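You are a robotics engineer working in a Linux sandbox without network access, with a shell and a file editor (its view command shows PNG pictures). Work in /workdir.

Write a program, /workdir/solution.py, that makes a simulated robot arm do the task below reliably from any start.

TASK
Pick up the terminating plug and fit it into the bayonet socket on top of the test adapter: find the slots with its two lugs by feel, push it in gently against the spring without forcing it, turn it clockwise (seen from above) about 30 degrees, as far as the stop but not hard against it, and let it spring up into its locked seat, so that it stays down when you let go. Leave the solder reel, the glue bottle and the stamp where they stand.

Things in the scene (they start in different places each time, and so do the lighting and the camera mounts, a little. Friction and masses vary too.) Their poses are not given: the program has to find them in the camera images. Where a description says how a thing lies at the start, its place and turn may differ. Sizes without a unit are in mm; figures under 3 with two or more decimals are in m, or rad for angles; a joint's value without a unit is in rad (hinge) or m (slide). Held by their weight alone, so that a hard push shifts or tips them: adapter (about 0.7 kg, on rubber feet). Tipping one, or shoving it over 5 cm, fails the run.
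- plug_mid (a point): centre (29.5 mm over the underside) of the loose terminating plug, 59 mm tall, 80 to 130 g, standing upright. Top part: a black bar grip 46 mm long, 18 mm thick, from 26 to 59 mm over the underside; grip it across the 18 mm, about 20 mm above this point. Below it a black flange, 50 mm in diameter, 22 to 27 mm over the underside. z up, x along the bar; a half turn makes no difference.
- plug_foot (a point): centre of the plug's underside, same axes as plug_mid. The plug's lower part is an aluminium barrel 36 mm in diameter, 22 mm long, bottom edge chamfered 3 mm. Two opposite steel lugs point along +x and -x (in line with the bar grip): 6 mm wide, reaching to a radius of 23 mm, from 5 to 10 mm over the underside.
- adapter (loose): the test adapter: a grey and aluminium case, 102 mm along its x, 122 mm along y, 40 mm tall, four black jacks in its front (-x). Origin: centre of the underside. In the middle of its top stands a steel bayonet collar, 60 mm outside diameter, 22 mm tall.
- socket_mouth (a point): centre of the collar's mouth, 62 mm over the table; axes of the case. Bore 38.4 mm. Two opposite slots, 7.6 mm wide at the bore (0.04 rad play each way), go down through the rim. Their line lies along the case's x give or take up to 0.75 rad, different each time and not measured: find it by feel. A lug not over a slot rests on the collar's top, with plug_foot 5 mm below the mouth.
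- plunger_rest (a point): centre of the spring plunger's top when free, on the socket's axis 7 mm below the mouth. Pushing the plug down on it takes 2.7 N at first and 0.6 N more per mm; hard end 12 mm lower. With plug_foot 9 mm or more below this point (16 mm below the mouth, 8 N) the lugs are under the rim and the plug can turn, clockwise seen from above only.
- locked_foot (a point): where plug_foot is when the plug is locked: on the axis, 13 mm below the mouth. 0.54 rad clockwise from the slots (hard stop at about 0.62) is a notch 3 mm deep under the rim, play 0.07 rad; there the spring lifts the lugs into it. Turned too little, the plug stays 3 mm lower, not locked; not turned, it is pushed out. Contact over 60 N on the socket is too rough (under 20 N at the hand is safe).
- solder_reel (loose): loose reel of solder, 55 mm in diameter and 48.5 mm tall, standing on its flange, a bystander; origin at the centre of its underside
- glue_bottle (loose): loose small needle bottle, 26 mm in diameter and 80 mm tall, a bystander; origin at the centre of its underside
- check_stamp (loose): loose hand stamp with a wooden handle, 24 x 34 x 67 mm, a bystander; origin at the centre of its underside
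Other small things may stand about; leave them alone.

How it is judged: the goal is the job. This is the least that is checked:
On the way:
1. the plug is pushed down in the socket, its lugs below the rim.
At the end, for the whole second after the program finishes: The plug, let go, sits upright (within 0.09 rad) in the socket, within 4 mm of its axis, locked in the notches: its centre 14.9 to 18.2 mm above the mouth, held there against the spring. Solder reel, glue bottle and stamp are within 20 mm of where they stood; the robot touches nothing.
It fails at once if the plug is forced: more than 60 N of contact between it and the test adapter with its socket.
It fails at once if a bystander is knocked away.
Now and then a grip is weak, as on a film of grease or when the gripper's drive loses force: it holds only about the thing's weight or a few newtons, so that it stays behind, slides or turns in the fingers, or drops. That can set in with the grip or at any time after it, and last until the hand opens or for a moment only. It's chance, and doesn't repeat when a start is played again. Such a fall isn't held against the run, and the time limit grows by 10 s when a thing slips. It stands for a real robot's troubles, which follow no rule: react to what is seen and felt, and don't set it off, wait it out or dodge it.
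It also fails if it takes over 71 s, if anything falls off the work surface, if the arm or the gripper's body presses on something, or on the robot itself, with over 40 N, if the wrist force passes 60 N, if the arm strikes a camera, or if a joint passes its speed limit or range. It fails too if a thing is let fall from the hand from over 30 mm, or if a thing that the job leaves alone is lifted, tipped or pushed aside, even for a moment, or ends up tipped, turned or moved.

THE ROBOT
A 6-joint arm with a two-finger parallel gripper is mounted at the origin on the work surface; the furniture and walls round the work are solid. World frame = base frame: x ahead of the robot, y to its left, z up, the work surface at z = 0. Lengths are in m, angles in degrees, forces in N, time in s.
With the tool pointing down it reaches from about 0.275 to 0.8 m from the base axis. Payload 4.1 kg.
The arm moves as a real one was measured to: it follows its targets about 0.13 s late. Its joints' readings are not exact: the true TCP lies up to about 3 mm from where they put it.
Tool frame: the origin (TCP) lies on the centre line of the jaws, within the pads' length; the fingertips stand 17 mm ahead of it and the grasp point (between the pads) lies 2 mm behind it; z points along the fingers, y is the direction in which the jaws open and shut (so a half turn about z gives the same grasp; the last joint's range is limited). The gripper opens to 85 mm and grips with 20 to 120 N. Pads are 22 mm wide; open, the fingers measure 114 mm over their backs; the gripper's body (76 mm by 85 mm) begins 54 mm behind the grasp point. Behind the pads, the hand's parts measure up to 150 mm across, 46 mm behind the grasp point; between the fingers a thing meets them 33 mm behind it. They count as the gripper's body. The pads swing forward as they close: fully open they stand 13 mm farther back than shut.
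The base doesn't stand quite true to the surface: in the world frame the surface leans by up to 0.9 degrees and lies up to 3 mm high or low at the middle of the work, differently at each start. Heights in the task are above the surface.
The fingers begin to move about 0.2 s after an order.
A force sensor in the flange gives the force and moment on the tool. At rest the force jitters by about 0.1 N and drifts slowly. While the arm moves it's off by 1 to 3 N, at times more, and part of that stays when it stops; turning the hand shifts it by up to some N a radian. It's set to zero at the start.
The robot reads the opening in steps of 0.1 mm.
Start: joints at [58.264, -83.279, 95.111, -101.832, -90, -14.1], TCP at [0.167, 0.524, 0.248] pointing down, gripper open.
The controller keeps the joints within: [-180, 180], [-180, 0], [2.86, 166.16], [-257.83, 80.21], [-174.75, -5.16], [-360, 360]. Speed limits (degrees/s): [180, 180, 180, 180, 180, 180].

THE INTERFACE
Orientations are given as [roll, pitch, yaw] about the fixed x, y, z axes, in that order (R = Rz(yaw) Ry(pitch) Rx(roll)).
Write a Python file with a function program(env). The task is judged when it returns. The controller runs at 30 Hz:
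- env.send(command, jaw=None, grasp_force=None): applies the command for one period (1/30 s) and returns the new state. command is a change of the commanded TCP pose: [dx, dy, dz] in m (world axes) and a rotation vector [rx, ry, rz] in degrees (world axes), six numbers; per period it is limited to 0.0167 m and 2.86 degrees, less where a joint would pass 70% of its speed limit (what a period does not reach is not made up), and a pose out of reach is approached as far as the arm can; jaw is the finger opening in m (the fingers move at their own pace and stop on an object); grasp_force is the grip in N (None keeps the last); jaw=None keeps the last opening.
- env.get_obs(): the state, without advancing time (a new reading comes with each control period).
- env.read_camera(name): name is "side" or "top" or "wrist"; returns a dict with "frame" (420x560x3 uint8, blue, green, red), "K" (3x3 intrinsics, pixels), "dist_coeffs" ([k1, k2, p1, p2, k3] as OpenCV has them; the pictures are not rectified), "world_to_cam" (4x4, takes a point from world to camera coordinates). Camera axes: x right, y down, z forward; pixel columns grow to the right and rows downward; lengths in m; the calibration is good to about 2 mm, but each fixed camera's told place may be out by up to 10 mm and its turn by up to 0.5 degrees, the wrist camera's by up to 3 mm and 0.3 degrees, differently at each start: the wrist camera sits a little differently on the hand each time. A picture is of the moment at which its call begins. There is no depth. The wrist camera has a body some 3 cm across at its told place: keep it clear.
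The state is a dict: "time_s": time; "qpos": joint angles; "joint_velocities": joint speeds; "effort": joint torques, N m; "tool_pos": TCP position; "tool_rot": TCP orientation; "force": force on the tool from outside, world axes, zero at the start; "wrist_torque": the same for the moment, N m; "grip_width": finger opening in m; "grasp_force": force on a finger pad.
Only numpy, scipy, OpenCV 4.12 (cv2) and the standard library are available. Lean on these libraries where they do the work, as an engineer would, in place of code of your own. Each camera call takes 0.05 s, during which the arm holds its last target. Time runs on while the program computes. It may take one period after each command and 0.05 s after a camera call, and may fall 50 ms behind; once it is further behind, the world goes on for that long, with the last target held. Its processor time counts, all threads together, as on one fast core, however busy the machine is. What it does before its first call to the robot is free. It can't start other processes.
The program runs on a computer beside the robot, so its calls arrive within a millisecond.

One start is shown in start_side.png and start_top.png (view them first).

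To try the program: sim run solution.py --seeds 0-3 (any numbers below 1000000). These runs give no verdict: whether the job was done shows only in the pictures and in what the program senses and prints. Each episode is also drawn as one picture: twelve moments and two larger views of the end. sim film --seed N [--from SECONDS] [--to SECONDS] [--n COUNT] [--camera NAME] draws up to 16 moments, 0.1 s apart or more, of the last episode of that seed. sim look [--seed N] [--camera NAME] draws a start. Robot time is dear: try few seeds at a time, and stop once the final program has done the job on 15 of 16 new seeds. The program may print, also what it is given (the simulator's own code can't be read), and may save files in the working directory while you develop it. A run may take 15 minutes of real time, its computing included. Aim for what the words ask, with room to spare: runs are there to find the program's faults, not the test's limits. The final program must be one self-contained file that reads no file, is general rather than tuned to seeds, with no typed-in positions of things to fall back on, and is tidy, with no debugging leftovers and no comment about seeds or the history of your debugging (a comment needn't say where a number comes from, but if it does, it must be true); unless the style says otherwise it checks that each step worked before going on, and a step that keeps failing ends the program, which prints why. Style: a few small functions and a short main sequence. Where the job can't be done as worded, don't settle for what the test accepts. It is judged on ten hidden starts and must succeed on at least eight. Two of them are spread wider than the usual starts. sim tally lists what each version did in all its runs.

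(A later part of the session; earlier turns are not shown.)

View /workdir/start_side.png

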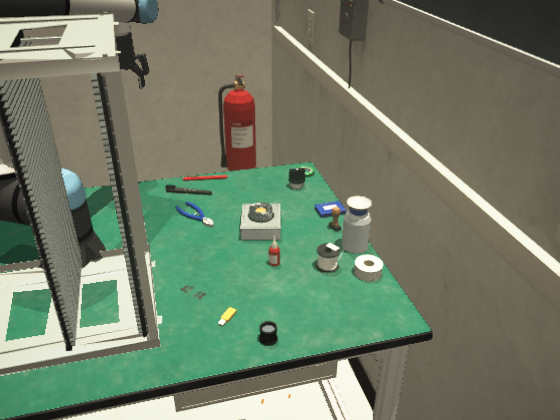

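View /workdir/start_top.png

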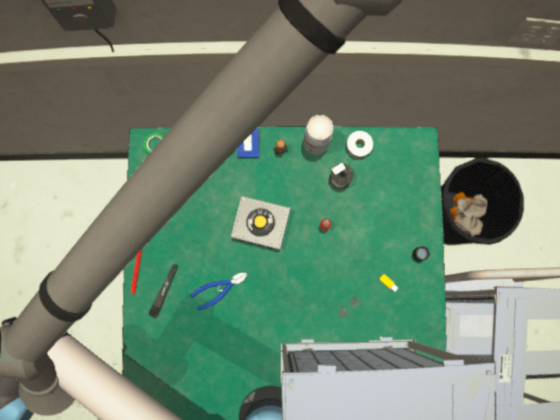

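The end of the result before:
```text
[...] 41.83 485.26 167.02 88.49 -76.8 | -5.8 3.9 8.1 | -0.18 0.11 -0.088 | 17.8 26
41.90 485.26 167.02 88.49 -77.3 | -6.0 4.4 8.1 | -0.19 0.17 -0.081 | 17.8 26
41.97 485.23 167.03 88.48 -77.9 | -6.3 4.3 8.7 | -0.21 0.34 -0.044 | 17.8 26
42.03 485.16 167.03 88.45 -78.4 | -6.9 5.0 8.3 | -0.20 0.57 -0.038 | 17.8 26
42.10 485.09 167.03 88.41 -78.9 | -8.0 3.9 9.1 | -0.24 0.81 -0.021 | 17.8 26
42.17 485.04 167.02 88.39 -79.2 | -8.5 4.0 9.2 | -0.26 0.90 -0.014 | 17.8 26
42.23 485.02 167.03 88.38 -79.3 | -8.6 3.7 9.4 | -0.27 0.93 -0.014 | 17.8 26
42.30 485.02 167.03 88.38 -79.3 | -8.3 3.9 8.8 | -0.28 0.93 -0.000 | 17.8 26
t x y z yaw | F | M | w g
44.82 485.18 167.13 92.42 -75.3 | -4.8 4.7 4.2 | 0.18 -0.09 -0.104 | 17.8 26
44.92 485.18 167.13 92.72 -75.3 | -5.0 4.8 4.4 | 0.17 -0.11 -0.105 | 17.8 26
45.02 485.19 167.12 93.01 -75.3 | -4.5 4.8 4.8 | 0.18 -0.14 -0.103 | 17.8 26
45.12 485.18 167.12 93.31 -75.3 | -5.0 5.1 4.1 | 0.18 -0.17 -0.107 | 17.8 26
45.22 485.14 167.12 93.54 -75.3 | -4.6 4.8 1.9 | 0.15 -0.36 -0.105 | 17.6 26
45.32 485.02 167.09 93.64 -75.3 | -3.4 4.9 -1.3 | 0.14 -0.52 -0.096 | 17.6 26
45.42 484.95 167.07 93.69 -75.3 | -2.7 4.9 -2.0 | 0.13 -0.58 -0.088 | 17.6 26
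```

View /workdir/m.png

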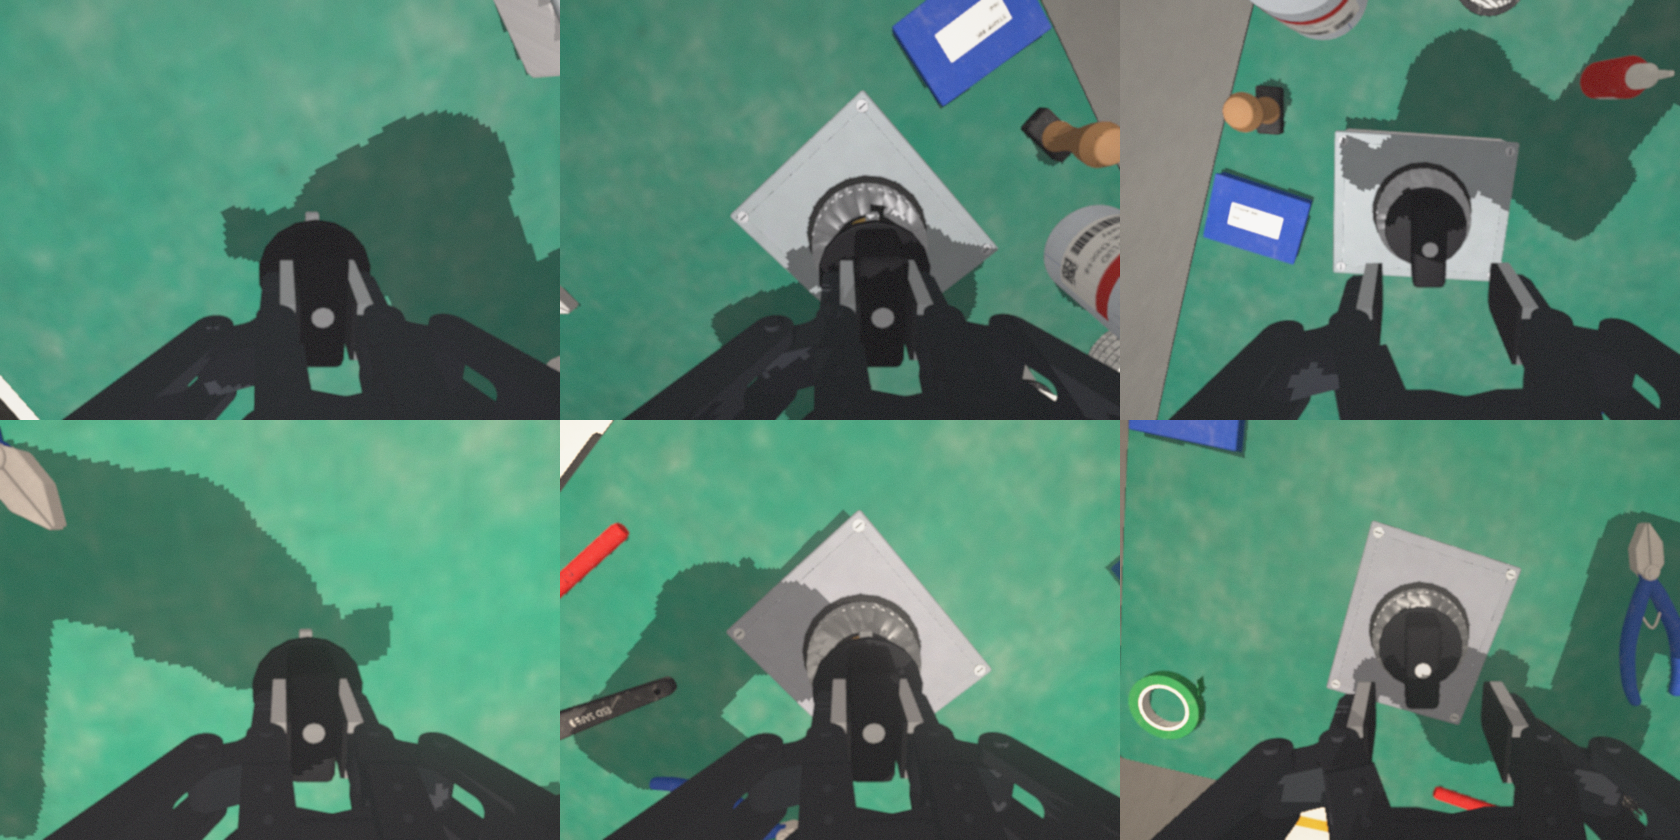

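```bash
cd /workdir; cat > solution.py <<'E'
"""Fit the terminating plug into the adapter's bayonet socket.

The wrist camera finds the socket's yellow plunger and the white dot on top of the plug, and watches
that dot for slips while the plug is held. The slots, the spring's end, the stop and the locked seat
are found by feel. Units: m, degrees, N, s.
"""
from collections import deque, namedtuple

import cv2
import numpy as np
from scipy.optimize import least_squares
from scipy.spatial.transform import Rotation

MM = 0.001
DT = 1 / 30
UP = np.array([0.0, 0.0, 1.0])

VIEWPOINTS = [(0.53, 0.10, 0.38), (0.58, -0.10, 0.38), (0.42, 0.15, 0.38)]  # TCP, to look the table over
ATTEMPTS = 4
OPEN, GRIP_FORCE = 45 * MM, 60
GRIP_BELOW_TOP = 10 * MM   # leaves the fingertips 5 mm over the flange
CARRY_HEIGHT = 90 * MM     # clears the collar and the bystanders
SLOT_RANGE = 48            # either side of the case's x axis, with a margin
SWEEP_FORCE, PUSH_FORCE = 7, 14
GIVE = 0.5 * MM            # how fast the hand yields, per second and newton
LEVER = 0.23               # from the force sensor to the plug's foot


class Failed(Exception):
    """A step did not work; the message says why."""


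def rot_z(yaw):
    return Rotation.from_euler("z", yaw, degrees=True).as_matrix()


def beyond(value, deadband):
    return value - np.clip(value, -deadband, deadband)


# ---------------------------------------------------------------- arm

class Arm:
    """Moves the downward-pointing hand and keeps its recent force readings."""

    def __init__(self, env):
        self.env, self.obs = env, env.get_obs()
        self.pos, self.yaw = np.array(self.obs["tool_pos"]), self.obs["tool_rot"][2]
        self.readings, self.zero = deque(maxlen=36), np.zeros(6)

    def step(self, shift=(0, 0, 0), spin=0.0, jaw=None):
        self.obs = self.env.send([*shift, 0, 0, spin], jaw, GRIP_FORCE)
        self.pos, self.yaw = self.pos + shift, self.yaw + spin
        self.readings.append(np.r_[self.obs["force"], self.obs["wrist_torque"]])

    def wait(self, seconds, jaw=None):
        for _ in range(round(seconds / DT)):
            self.step(jaw=jaw)

    def move(self, pos, yaw=None, speed=0.3, settle=0.3):
        shift, spin = pos - self.pos, 0 if yaw is None else yaw - self.yaw
        seconds = max(np.linalg.norm(shift) / speed, abs(spin) / 75) + 0.4
        t = np.arange(0.5, round(seconds / DT)) * DT
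        rate = np.sin(np.pi / 2 * np.minimum(np.minimum(t, t[::-1]) / 0.4, 1)) ** 2
        for share in rate / rate.sum():
            self.step(shift * share, spin * share)
        self.wait(settle)

    def tare(self):
        self.zero = np.mean(list(self.readings)[-5:], axis=0)

    def load(self):
        """Force and moment on the hand since the last tare."""
        return (self.readings[-1] + self.readings[-2]) / 2 - self.zero

    def jolt(self):
        """Force and moment against those of the last second, which takes out the sensor's drift."""
        return self.load() + self.zero - np.median(self.readings, axis=0)

    def height(self):
        return self.obs["tool_pos"][2]

    def reached_yaw(self):
        """Where the hand is, which lags the commanded yaw while it turns."""
        return self.yaw + (self.obs["tool_rot"][2] - self.yaw + 180) % 360 - 180

    def yield_step(self, force=None, spin=0.0):
        """One period of giving way sideways and, if a force is given, leaning down with it."""
        load = self.load()
        sideways = beyond(np.array([-load[4], load[3]]) / LEVER, 1.5)
        excess = np.r_[0.6 * sideways, 0 if force is None else load[2] - force]
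        self.step(np.clip(GIVE * excess, -5 * MM, 5 * MM) * DT, spin * DT)


# ---------------------------------------------------------------- vision

def box(x, y, z0, z1):
    return MM * np.array([(i * x / 2, j * y / 2, z) for i in (-1, 1) for j in (-1, 1) for z in (z0, z1)])


def cylinder(r, z0, z1):
    return MM * np.array([(r * np.cos(a), r * np.sin(a), z) for a in np.arange(24) * np.pi / 12 for z in (z0, z1)])


def brightness(b, g, r):
    return np.log(r)


def yellowness(b, g, r):
    return np.log(np.minimum(r, g) / b)


# A thing is known by a round mark (height over the table, radius, colour, least contrast) and by the
# convex parts of its body, given from that mark.
Thing = namedtuple("Thing", "name height radius colour contrast parts")
SOCKET = Thing("socket", 55 * MM, 14.3 * MM, yellowness, 0.15, [box(102, 122, -16, -15)])
PLUG = Thing("plug", 59 * MM, 4.25 * MM, brightness, 0.25, [box(45, 17, -33, -1), cylinder(24.5, -37, -32)])


class Picture:
    """A wrist camera picture; `mount` (rotation vector, shift) corrects the camera's told pose."""

    def __init__(self, env, mount):
        cam = env.read_camera("wrist")
        self.K, self.told, self.mount = np.array(cam["K"]), np.array(cam["world_to_cam"]), mount
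        self.image = cv2.undistort(cam["frame"], self.K, np.array(cam["dist_coeffs"])).astype(np.float32) + 10

    def matrix(self, mount=None):
        mount = self.mount if mount is None else mount
        return self.K @ np.c_[Rotation.from_rotvec(mount[:3]).as_matrix(), mount[3:]] @ self.told

    def pixels(self, points, mount=None):
        P = self.matrix(mount)
        q = points @ P[:, :3].T + P[:, 3]
        return q[..., :2] / q[..., 2:]

    def marks(self, thing, centre, reach, res=MM / 4, count=1):
        """The best (point, contrast) matches of the thing's mark in the level plane through `centre`."""
        band = max(1.5 * MM, 2 * res)
        n, m = int((thing.radius + band) / res), round(reach / res)
        corner = centre - np.array([1, 1, 0]) * (n + m) * res
        H = self.matrix() @ np.array([[res, 0, corner[0]], [0, res, corner[1]], [0, 0, corner[2]], [0, 0, 1]])
        plan = cv2.warpPerspective(thing.colour(*cv2.split(self.image)), H, (2 * (n + m) + 1,) * 2,
                                   flags=cv2.INTER_LINEAR | cv2.WARP_INVERSE_MAP, borderMode=cv2.BORDER_REPLICATE)
        y, x = np.mgrid[-n:n + 1, -n:n + 1] * res
        r, score = np.hypot(x, y) - thing.radius, 1
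        for side in (x >= abs(y), -x >= abs(y), y >= abs(x), -y >= abs(x)):  # the edge must show all round
            inner, outer = side & (r < 0) & (r > -band), side & (r >= 0) & (r < band)
            kernel = np.float32(inner / inner.sum() - outer / outer.sum())
            score = score * cv2.matchTemplate(plan, kernel, cv2.TM_CCORR).clip(0) ** 0.25
        found = []
        for _ in range(count):
            _, contrast, _, (u, v) = cv2.minMaxLoc(score)
            found.append((corner + np.array([u + n, v + n, 0]) * res, contrast))
            cv2.circle(score, (u, v), 2 * n, 0, -1)
        return [(point, contrast) for point, contrast in found if contrast > thing.contrast]

    def outline(self, thing, point, step=2):
        """(fit, yaw) of the thing's body against the green mat; the fit is 1 where no mat shows in it."""
        green = np.log(self.image[..., 1] / self.image[..., 2]).clip(0)
        solid = 1 - green / max(np.percentile(green[::4, ::4], 80), 0.2)
        fits = []
        for yaw in range(-90, 90, step):
            mask = np.zeros(solid.shape, np.uint8)
            for part in thing.parts:
                hull = cv2.convexHull(np.int32(16 * self.pixels(point + part @ rot_z(yaw).T)))
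                cv2.fillConvexPoly(mask, hull, 1, shift=4)
            fits.append((cv2.mean(solid, mask)[0], yaw))
        return max(fits)

    def height_over(self, point, xy):
        """Height at which the line of sight to `point` passes over `xy`."""
        P = self.matrix()
        eye = -np.linalg.solve(P[:, :3], P[:, 3])
        ray = point - eye
        return eye[2] + ray[2] * np.dot(xy - eye[:2], ray[:2]) / np.dot(ray[:2], ray[:2])


class Eye:
    """Locates things with the wrist camera and learns from the same pictures how the camera sits."""

    def __init__(self, arm):
        self.arm, self.mount, self.tracks = arm, np.zeros(6), []

    def picture(self):
        return Picture(self.arm.env, self.mount)

    def search(self, thing):
        """Rough place of the thing's mark, from high above."""
        for viewpoint in VIEWPOINTS:
            if not np.allclose(self.arm.pos, viewpoint):
                self.arm.move(np.array(viewpoint), 0)
            picture = self.picture()
            marks = picture.marks(thing, np.r_[viewpoint[:2], thing.height], 0.3, MM, 5)
            rated = [(picture.outline(thing, point, 15)[0], contrast, point) for point, contrast in marks]
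            rated = [(fit * contrast, point) for fit, contrast, point in rated if fit > 0.45]
            if rated:
                return max(rated, key=lambda match: match[0])[1]
        raise Failed(f"no upright {thing.name} to be seen")

    def look(self, thing, point, yaw, back, above):
        """A close view with the hand `above` the mark and `back` from it: (picture, pixel, yaw of thing)."""
        self.arm.move(point + rot_z(yaw) @ (-back, 0, above), yaw)
        picture = self.picture()
        for mark, _ in picture.marks(thing, point, 20 * MM):
            fit, heading = picture.outline(thing, mark)
            if fit > 0.5:
                return picture, picture.pixels(mark), heading
        raise Failed(f"the {thing.name} is not where it seemed to be")

    def triangulate(self, point, views):
        """The mark's place, fitted together with the camera mount and all marks seen before."""
        self.tracks.append((point, views))

        def misfit(x):
            terms = [x[:3] / 0.003, x[3:6] / (2 * MM)]
            for place, (rough, seen) in zip(x[6:].reshape(-1, 3), self.tracks):
                terms.append([(place[2] - rough[2]) / (4 * MM)])
                terms += [(picture.pixels(place, x[:6]) - pixel) / 0.5 for picture, pixel, _ in seen]
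            return np.concatenate(terms)

        fit = least_squares(misfit, np.concatenate([self.mount] + [rough for rough, _ in self.tracks]), x_scale=MM)
        if fit.cost > 30:
            self.tracks.pop()
            raise Failed("the camera views disagree")
        self.mount[:] = fit.x[:6]
        return fit.x[-3:]

    def dot_in_hand(self):
        """Where the plug's dot shows between the fingers: (picture, point, offset in the hand's axes)."""
        picture, expected = self.picture(), self.arm.obs["tool_pos"] + UP * GRIP_BELOW_TOP
        for point, _ in picture.marks(PLUG, expected, 15 * MM):
            return picture, point, rot_z(-self.arm.yaw) @ (point - expected)
        raise Failed("the plug is not between the fingers")


def measure_socket(eye, rough):
    """The plunger's top and the case's yaw."""
    views = [eye.look(SOCKET, rough, yaw, back, 90 * MM) for yaw, back in ((-60, 0), (0, 50 * MM), (60, 0))]
    return eye.triangulate(rough, views), views[1][2]


def measure_plug(eye, rough):
    """The plug's top and the bar's yaw; leaves the open hand over it."""
    first = eye.look(PLUG, rough, 0, 30 * MM, 90 * MM)
    eye.arm.step(jaw=OPEN)
    second = eye.look(PLUG, rough, first[2], 0, 50 * MM)
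    return eye.triangulate(rough, [first, second]), first[2] + (second[2] - first[2] + 90) % 180 - 90


# ---------------------------------------------------------------- the job

class Job:
    """The steps of the job, and what is known so far of the plug and the socket."""

    def __init__(self, env):
        self.arm = Arm(env)
        self.eye = Eye(self.arm)
        self.plunger = self.case_yaw = self.slot_yaw = self.rough_plug = self.held_at = None
        self.in_socket = False

    def hand_height(self, depth):
        """Height of the TCP with the plug's foot `depth` below the socket's mouth."""
        return self.plunger[2] + 7 * MM - depth + PLUG.height - GRIP_BELOW_TOP

    def holding(self):
        return 15 * MM < self.arm.obs["grip_width"] < 19.5 * MM

    def slipped(self):
        return np.linalg.norm(self.eye.dot_in_hand()[2] - self.held_at) > 1.5 * MM

    def check_hold(self):
        if not self.holding() or self.slipped():
            raise Failed("the plug slipped in the fingers")

    def survey(self):
        rough_socket, self.rough_plug = self.eye.search(SOCKET), self.eye.search(PLUG)
        self.plunger, self.case_yaw = measure_socket(self.eye, rough_socket)

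    def grip(self, top, yaw):
        self.arm.move(top - UP * GRIP_BELOW_TOP, yaw, speed=0.1)
        self.arm.tare()
        self.arm.wait(0.7, jaw=0)
        self.held_at = self.eye.dot_in_hand()[2]
        if not self.holding() or np.linalg.norm(self.held_at) > 3 * MM:
            raise Failed("the fingers did not close squarely on the bar")

    def regrip(self):
        """Take the plug again where it rests in the socket."""
        picture, dot, _ = self.eye.dot_in_hand()
        self.grip(np.r_[self.arm.pos[:2], picture.height_over(dot, self.arm.pos[:2])], self.arm.yaw)

    def set_down(self, height):
        """Lower a plug that hangs low in the fingers until it stands, at `height` of the TCP at most."""
        arm = self.arm
        arm.move(np.r_[arm.pos[:2], min(arm.pos[2], height + 25 * MM)])
        arm.tare()
        while arm.pos[2] > height and arm.load()[2] < 3:
            arm.step(-UP * 8 * MM * DT)

    def fetch(self):
        """Pick the plug up and bring it just over the socket, turned to one end of the slots' range."""
        arm, rough, self.rough_plug = self.arm, self.rough_plug, None
        self.grip(*measure_plug(self.eye, self.eye.search(PLUG) if rough is None else rough))
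        table = arm.pos[2]
        arm.move(arm.pos + UP * CARRY_HEIGHT, speed=0.2, settle=0.1)
        if self.holding() and self.slipped():
            self.set_down(table)
            raise Failed("the plug slid down in the fingers")
        self.check_hold()
        start = arm.yaw + (self.case_yaw + SLOT_RANGE - arm.yaw + 90) % 180 - 90
        self.case_yaw = start - SLOT_RANGE
        arm.move(np.r_[self.plunger[:2], arm.pos[2]], start, speed=0.15, settle=0.15)
        if not self.holding():
            raise Failed("the plug fell on the way")
        slid, self.in_socket = self.slipped(), True
        if slid:
            self.set_down(self.hand_height(5 * MM))
            raise Failed("the plug slid down in the fingers")
        arm.move(np.r_[self.plunger[:2], self.hand_height(-3 * MM)], speed=0.1, settle=0.4)
        arm.tare()

    def lean(self, force):
        """Push down until the plug bears nearly `force`, letting it turn off a slot's wall."""
        arm, moment = self.arm, np.median(self.arm.readings, axis=0)[5] - self.arm.zero[5]
        for _ in range(round(8 / DT)):
            if arm.load()[2] > force - 2 or arm.height() < self.hand_height(24 * MM):
                break
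            arm.yield_step(force, 15 * beyond(arm.load()[5] - moment, 0.03))
        self.check_hold()
        return self.hand_height(0) - arm.height()

    def sweep(self, end):
        """Turn towards `end` with the lugs pressed on the rim; true if they dip or catch on the way."""
        arm, way = self.arm, np.sign(end - self.arm.yaw)
        while way * (end - arm.yaw) > 0:
            arm.yield_step(SWEEP_FORCE, 15 * way)
            dipped, caught = arm.load()[2] < SWEEP_FORCE - 3, -way * arm.jolt()[5] > 0.1
            if dipped or caught:
                middle = arm.reached_yaw() + way * (-3 if caught else 4)
                for spin in np.full(4, (middle - arm.yaw) / 4):
                    arm.step(spin=spin)
                return True
        return False

    def find_slots(self):
        """Sweep until the plug can be pushed down to the end of the spring's travel."""
        ends = [self.case_yaw - SLOT_RANGE, self.case_yaw + SLOT_RANGE + 8]
        give = self.lean(SWEEP_FORCE) > 8 * MM
        for _ in range(12):
            if give and self.lean(PUSH_FORCE) > 15.5 * MM:
                self.slot_yaw = self.arm.yaw if self.slot_yaw is None else self.slot_yaw
                return
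            give = self.sweep(ends[0])
            if not give:
                ends.pop(0)
                if not ends:
                    break
        raise Failed("the slots were not found")

    def turn_to_stop(self):
        """Turn clockwise just off the spring's hard end, creep up to the stop and come back into the notch."""
        arm = self.arm
        arm.move(arm.pos + UP * 1.2 * MM, settle=0)
        while arm.yaw > self.slot_yaw - 29:
            arm.yield_step(spin=-20)
            if arm.jolt()[5] > 0.15 or not self.holding():
                raise Failed("the plug would not turn")
        for _ in range(10):
            arm.yield_step()
        while arm.jolt()[5] < 0.05 and np.linalg.norm(arm.jolt()[3:5]) < 0.4:
            arm.yield_step(spin=-3)
            if arm.yaw < self.slot_yaw - 42 or not self.holding():
                raise Failed("the stop was not felt")
        arm.move(arm.pos, arm.reached_yaw() + 3.5, settle=0.1)

    def ease_off(self):
        """Rise with the spring until it no longer pushes on the hand."""
        arm = self.arm
        while arm.load()[2] > 2 and arm.height() < self.hand_height(4 * MM):
            arm.yield_step(-1)

    def lock(self):
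        bottom = self.arm.height()
        self.turn_to_stop()
        self.ease_off()
        self.check_hold()
        rise = self.arm.height() - bottom
        if not 4.5 * MM < rise < 8 * MM:
            raise Failed(f"the plug came up {rise / MM:.1f} mm from the bottom, not the 6 mm to its seat")
        self.arm.wait(0.7, jaw=OPEN)
        if self.slipped():
            raise Failed("the plug did not stay down")

    def let_go(self):
        """After a failed step: release the plug, and back away unless it is in the socket."""
        if self.in_socket:
            self.ease_off()
        self.arm.wait(0.7, jaw=OPEN)
        if not self.in_socket:
            self.withdraw()

    def withdraw(self):
        self.arm.move(np.r_[self.arm.pos[:2], max(self.arm.pos[2], 0.17)], settle=0)
        self.arm.step(jaw=85 * MM)


def program(env):
    job = Job(env)
    for _ in range(ATTEMPTS):
        try:
            if job.plunger is None:
                job.survey()
            if job.in_socket:
                job.regrip()
            else:
                job.fetch()
            job.find_slots()
            job.lock()
            print("The plug is locked in the socket.")
            break
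        except Failed as why:
            print(f"{job.arm.obs['time_s']:.1f} s: {why}")
            job.let_go()
    else:
        print(f"Giving up after {ATTEMPTS} attempts.")
    job.withdraw()
    job.arm.wait(0.5)
E
cat > trace.py <<'E'

def _wrap(n):
    f=getattr(Job,n)
    def g(self,*a):
        r=f(self,*a);A=self.arm
        print('  %5.1f %-12s'%(A.obs['time_s'],n),'d=%.2f yaw=%.1f'%((self.hand_height(0)-A.height())*1e3,A.yaw),'dxy',((A.pos-self.plunger)[:2]*1e3).round(1),A.load().round(2),'g%.0f'%A.obs['grasp_force'],r if n=='sweep' else '',(self.held_at*1e3).round(1) if n=='grip' else '',(self.plunger,self.rough_plug,self.case_yaw) if n=='survey' else '')
        return r
    setattr(Job,n,g)
for _n in 'survey grip lean sweep turn_to_stop ease_off set_down'.split(): _wrap(_n)
E
cat solution.py trace.py log.py > dev.py; sim run dev.py --seeds 0-3
```

```text
seed 0: ran (41.85 s)
  peaks (forces smoothed over 0.04 s; joint_speed as a share of its limit): {'wrist_N': 12.35, 'joint_speed': 0.56}
  printed:
        7.4 survey       d=-33.24 yaw=60.0 dxy [-1.2 -0.7] [ 0.71  0.21 -0.66 -0.01 -0.04 -0.01] g0   (array([ 0.5582, -0.0033,  0.0558]), array([0.466, 0.171, 0.059]), 8)
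       12.1 grip         d=60.13 yaw=-24.0 dxy [-90.1 174.6] [ 0.25 -0.02  0.1   0.04 -0.07 -0.01] g7  [-0.6 -0.5  0. ] 
    13.1 s: the plug slipped in the fingers
       20.5 grip         d=60.59 yaw=-24.0 dxy [-90.4 174.4] [-0.09 -0.52  1.45  0.04 -0.07 -0.01] g60  [-0.4 -0.4  0. ] 
       27.1 lean         d=4.94 yaw=56.0 dxy [-0. -0.] [-0.73  0.29  5.33  0.12  0.09  0.  ] g60   
       27.8 sweep        d=5.71 yaw=46.2 dxy [-0. -0.] [ 0.02  0.46 -0.13 -0.09 -0.1  -0.01] g59 True  
       31.6 lean         d=18.83 yaw=46.2 dxy [-0. -0.] [-0.78  0.13 12.24  0.21  0.37 -0.  ] g61   
       37.0 turn_to_stop d=17.92 yaw=12.9 dxy [-0. -0.] [ 3.01 -2.58  8.35 -0.02 -0.19 -0.04] g61   
       38.6 ease_off     d=12.64 yaw=12.9 dxy [ 0. -0.] [ 4.01 -3.02  1.82 -0.15 -0.49 -0.04] g60   
    The plug is locked in the socket.
    tag 94fd1
seed 1: ran (38.52 s)
  peaks (forces smoothed over 0.04 s; joint_speed as a share of its limit): {'wrist_N': 14.29, 'joint_speed': 0.45}
  printed:
        7.3 survey       d=-34.50 yaw=60.0 dxy [-0.8 -0.1] [-1.55 -0.34 -0.24 -0.    0.01  0.02] g0   (array([0.4848, 0.1671, 0.0545]), array([ 0.446, -0.025,  0.059]), -2)
       12.8 grip         d=60.30 yaw=78.0 dxy [ -38.3 -192.5] [0.04 0.71 3.96 0.04 0.09 0.  ] g59  [0.5 0.1 0. ] 
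       18.9 lean         d=3.73 yaw=46.0 dxy [ 0. -0.] [ 0.49 -0.69  5.3  -0.08  0.21 -0.02] g59   
       24.8 sweep        d=4.61 yaw=-42.3 dxy [ 0.  -0.2] [-3.67  2.37 -0.84 -0.07  0.09 -0.08] g59 True  
       28.3 lean         d=17.69 yaw=-42.3 dxy [-0.4 -0.2] [-5.61  2.42 12.79 -0.19  0.84 -0.07] g61   
       33.7 turn_to_stop d=16.82 yaw=-75.5 dxy [-0.4 -0.2] [-4.45  5.18  8.62  0.13  0.25 -0.13] g60   
       35.2 ease_off     d=11.52 yaw=-75.5 dxy [-0.4 -0.2] [-2.39  5.56  1.1   0.12 -0.42 -0.12] g59   
    The plug is locked in the socket.
    tag 3c91d
seed 2: ran (34.35 s)
  peaks (forces smoothed over 0.04 s; joint_speed as a share of its limit): {'wrist_N': 12.31, 'joint_speed': 0.6}
  printed:
        7.4 survey       d=-36.02 yaw=60.0 dxy [-0.2 -2.3] [-1.41 -0.09  0.08 -0.01 -0.   -0.01] g0   (array([0.4772, 0.0123, 0.053 ]), array([0.467, 0.221, 0.059]), -16)
       12.2 grip         d=58.52 yaw=-38.0 dxy [ -7.6 211.6] [ 0.02  0.21  2.25  0.06 -0.05 -0.  ] g59  [0.  0.4 0. ] 
       18.3 lean         d=3.54 yaw=32.0 dxy [-0. -0.] [-0.4   0.51  5.02  0.05  0.15  0.02] g60   
       20.5 sweep        d=4.59 yaw=-0.8 dxy [-0.  0.] [-0.54 -0.59 -1.   -0.2  -0.01 -0.  ] g59 True  
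       24.2 lean         d=17.68 yaw=-0.8 dxy [-0.  0.] [-1.96  0.23 12.34  0.19  0.34  0.01] g61   
       29.6 turn_to_stop d=16.70 yaw=-33.7 dxy [-0.  0.] [-1.66 -0.25  8.81 -0.02 -0.12 -0.01] g60   
       31.1 ease_off     d=11.53 yaw=-33.7 dxy [0. 0.] [ 0.04 -0.63  1.03 -0.08 -0.47  0.  ] g59   
    The plug is locked in the socket.
    tag dd58a
seed 3: ran (36.68 s)
  peaks (forces smoothed over 0.04 s; joint_speed as a share of its limit): {'wrist_N': 13.86, 'joint_speed': 0.49}
  printed:
        7.4 survey       d=-35.67 yaw=60.0 dxy [-0.2 -1.3] [-0.24 -0.61 -1.03 -0.02  0.01  0.  ] g0   (array([0.5102, 0.2353, 0.0533]), array([0.533, 0.095, 0.059]), -12)
       12.6 grip         d=60.54 yaw=-58.0 dxy [  22.4 -139.6] [ 0.66 -0.05  2.5   0.04 -0.15 -0.  ] g60  [ 0.2 -0.1  0. ] 
       18.3 lean         d=2.82 yaw=-144.0 dxy [ 0. -0.] [ 0.05 -0.7   5.15 -0.06  0.21  0.01] g60   
       23.7 sweep        d=4.18 yaw=-224.8 dxy [0.  0.4] [ 0.72  1.78 -0.24  0.02 -0.01  0.01] g60 True  
       27.2 lean         d=17.08 yaw=-224.8 dxy [-0.1  0.4] [-1.38  0.35 12.36 -0.13  0.59  0.01] g62   
       31.9 turn_to_stop d=16.24 yaw=-255.6 dxy [-0.1  0.4] [ 1.32  0.59  8.46 -0.14 -0.05 -0.01] g61   
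       33.4 ease_off     d=11.00 yaw=-255.6 dxy [-0.1  0.4] [ 3.34  1.71  1.95  0.04 -0.59 -0.01] g60   
    The plug is locked in the socket.
    tag d1ce8
seed 0 drawn, picture: /workdir/pics/film_14_0.png
seed 1 drawn, picture: /workdir/pics/film_14_1.png
seed 2 drawn, picture: /workdir/pics/film_14_2.png
seed 3 drawn, picture: /workdir/pics/film_14_3.png
4 run
```

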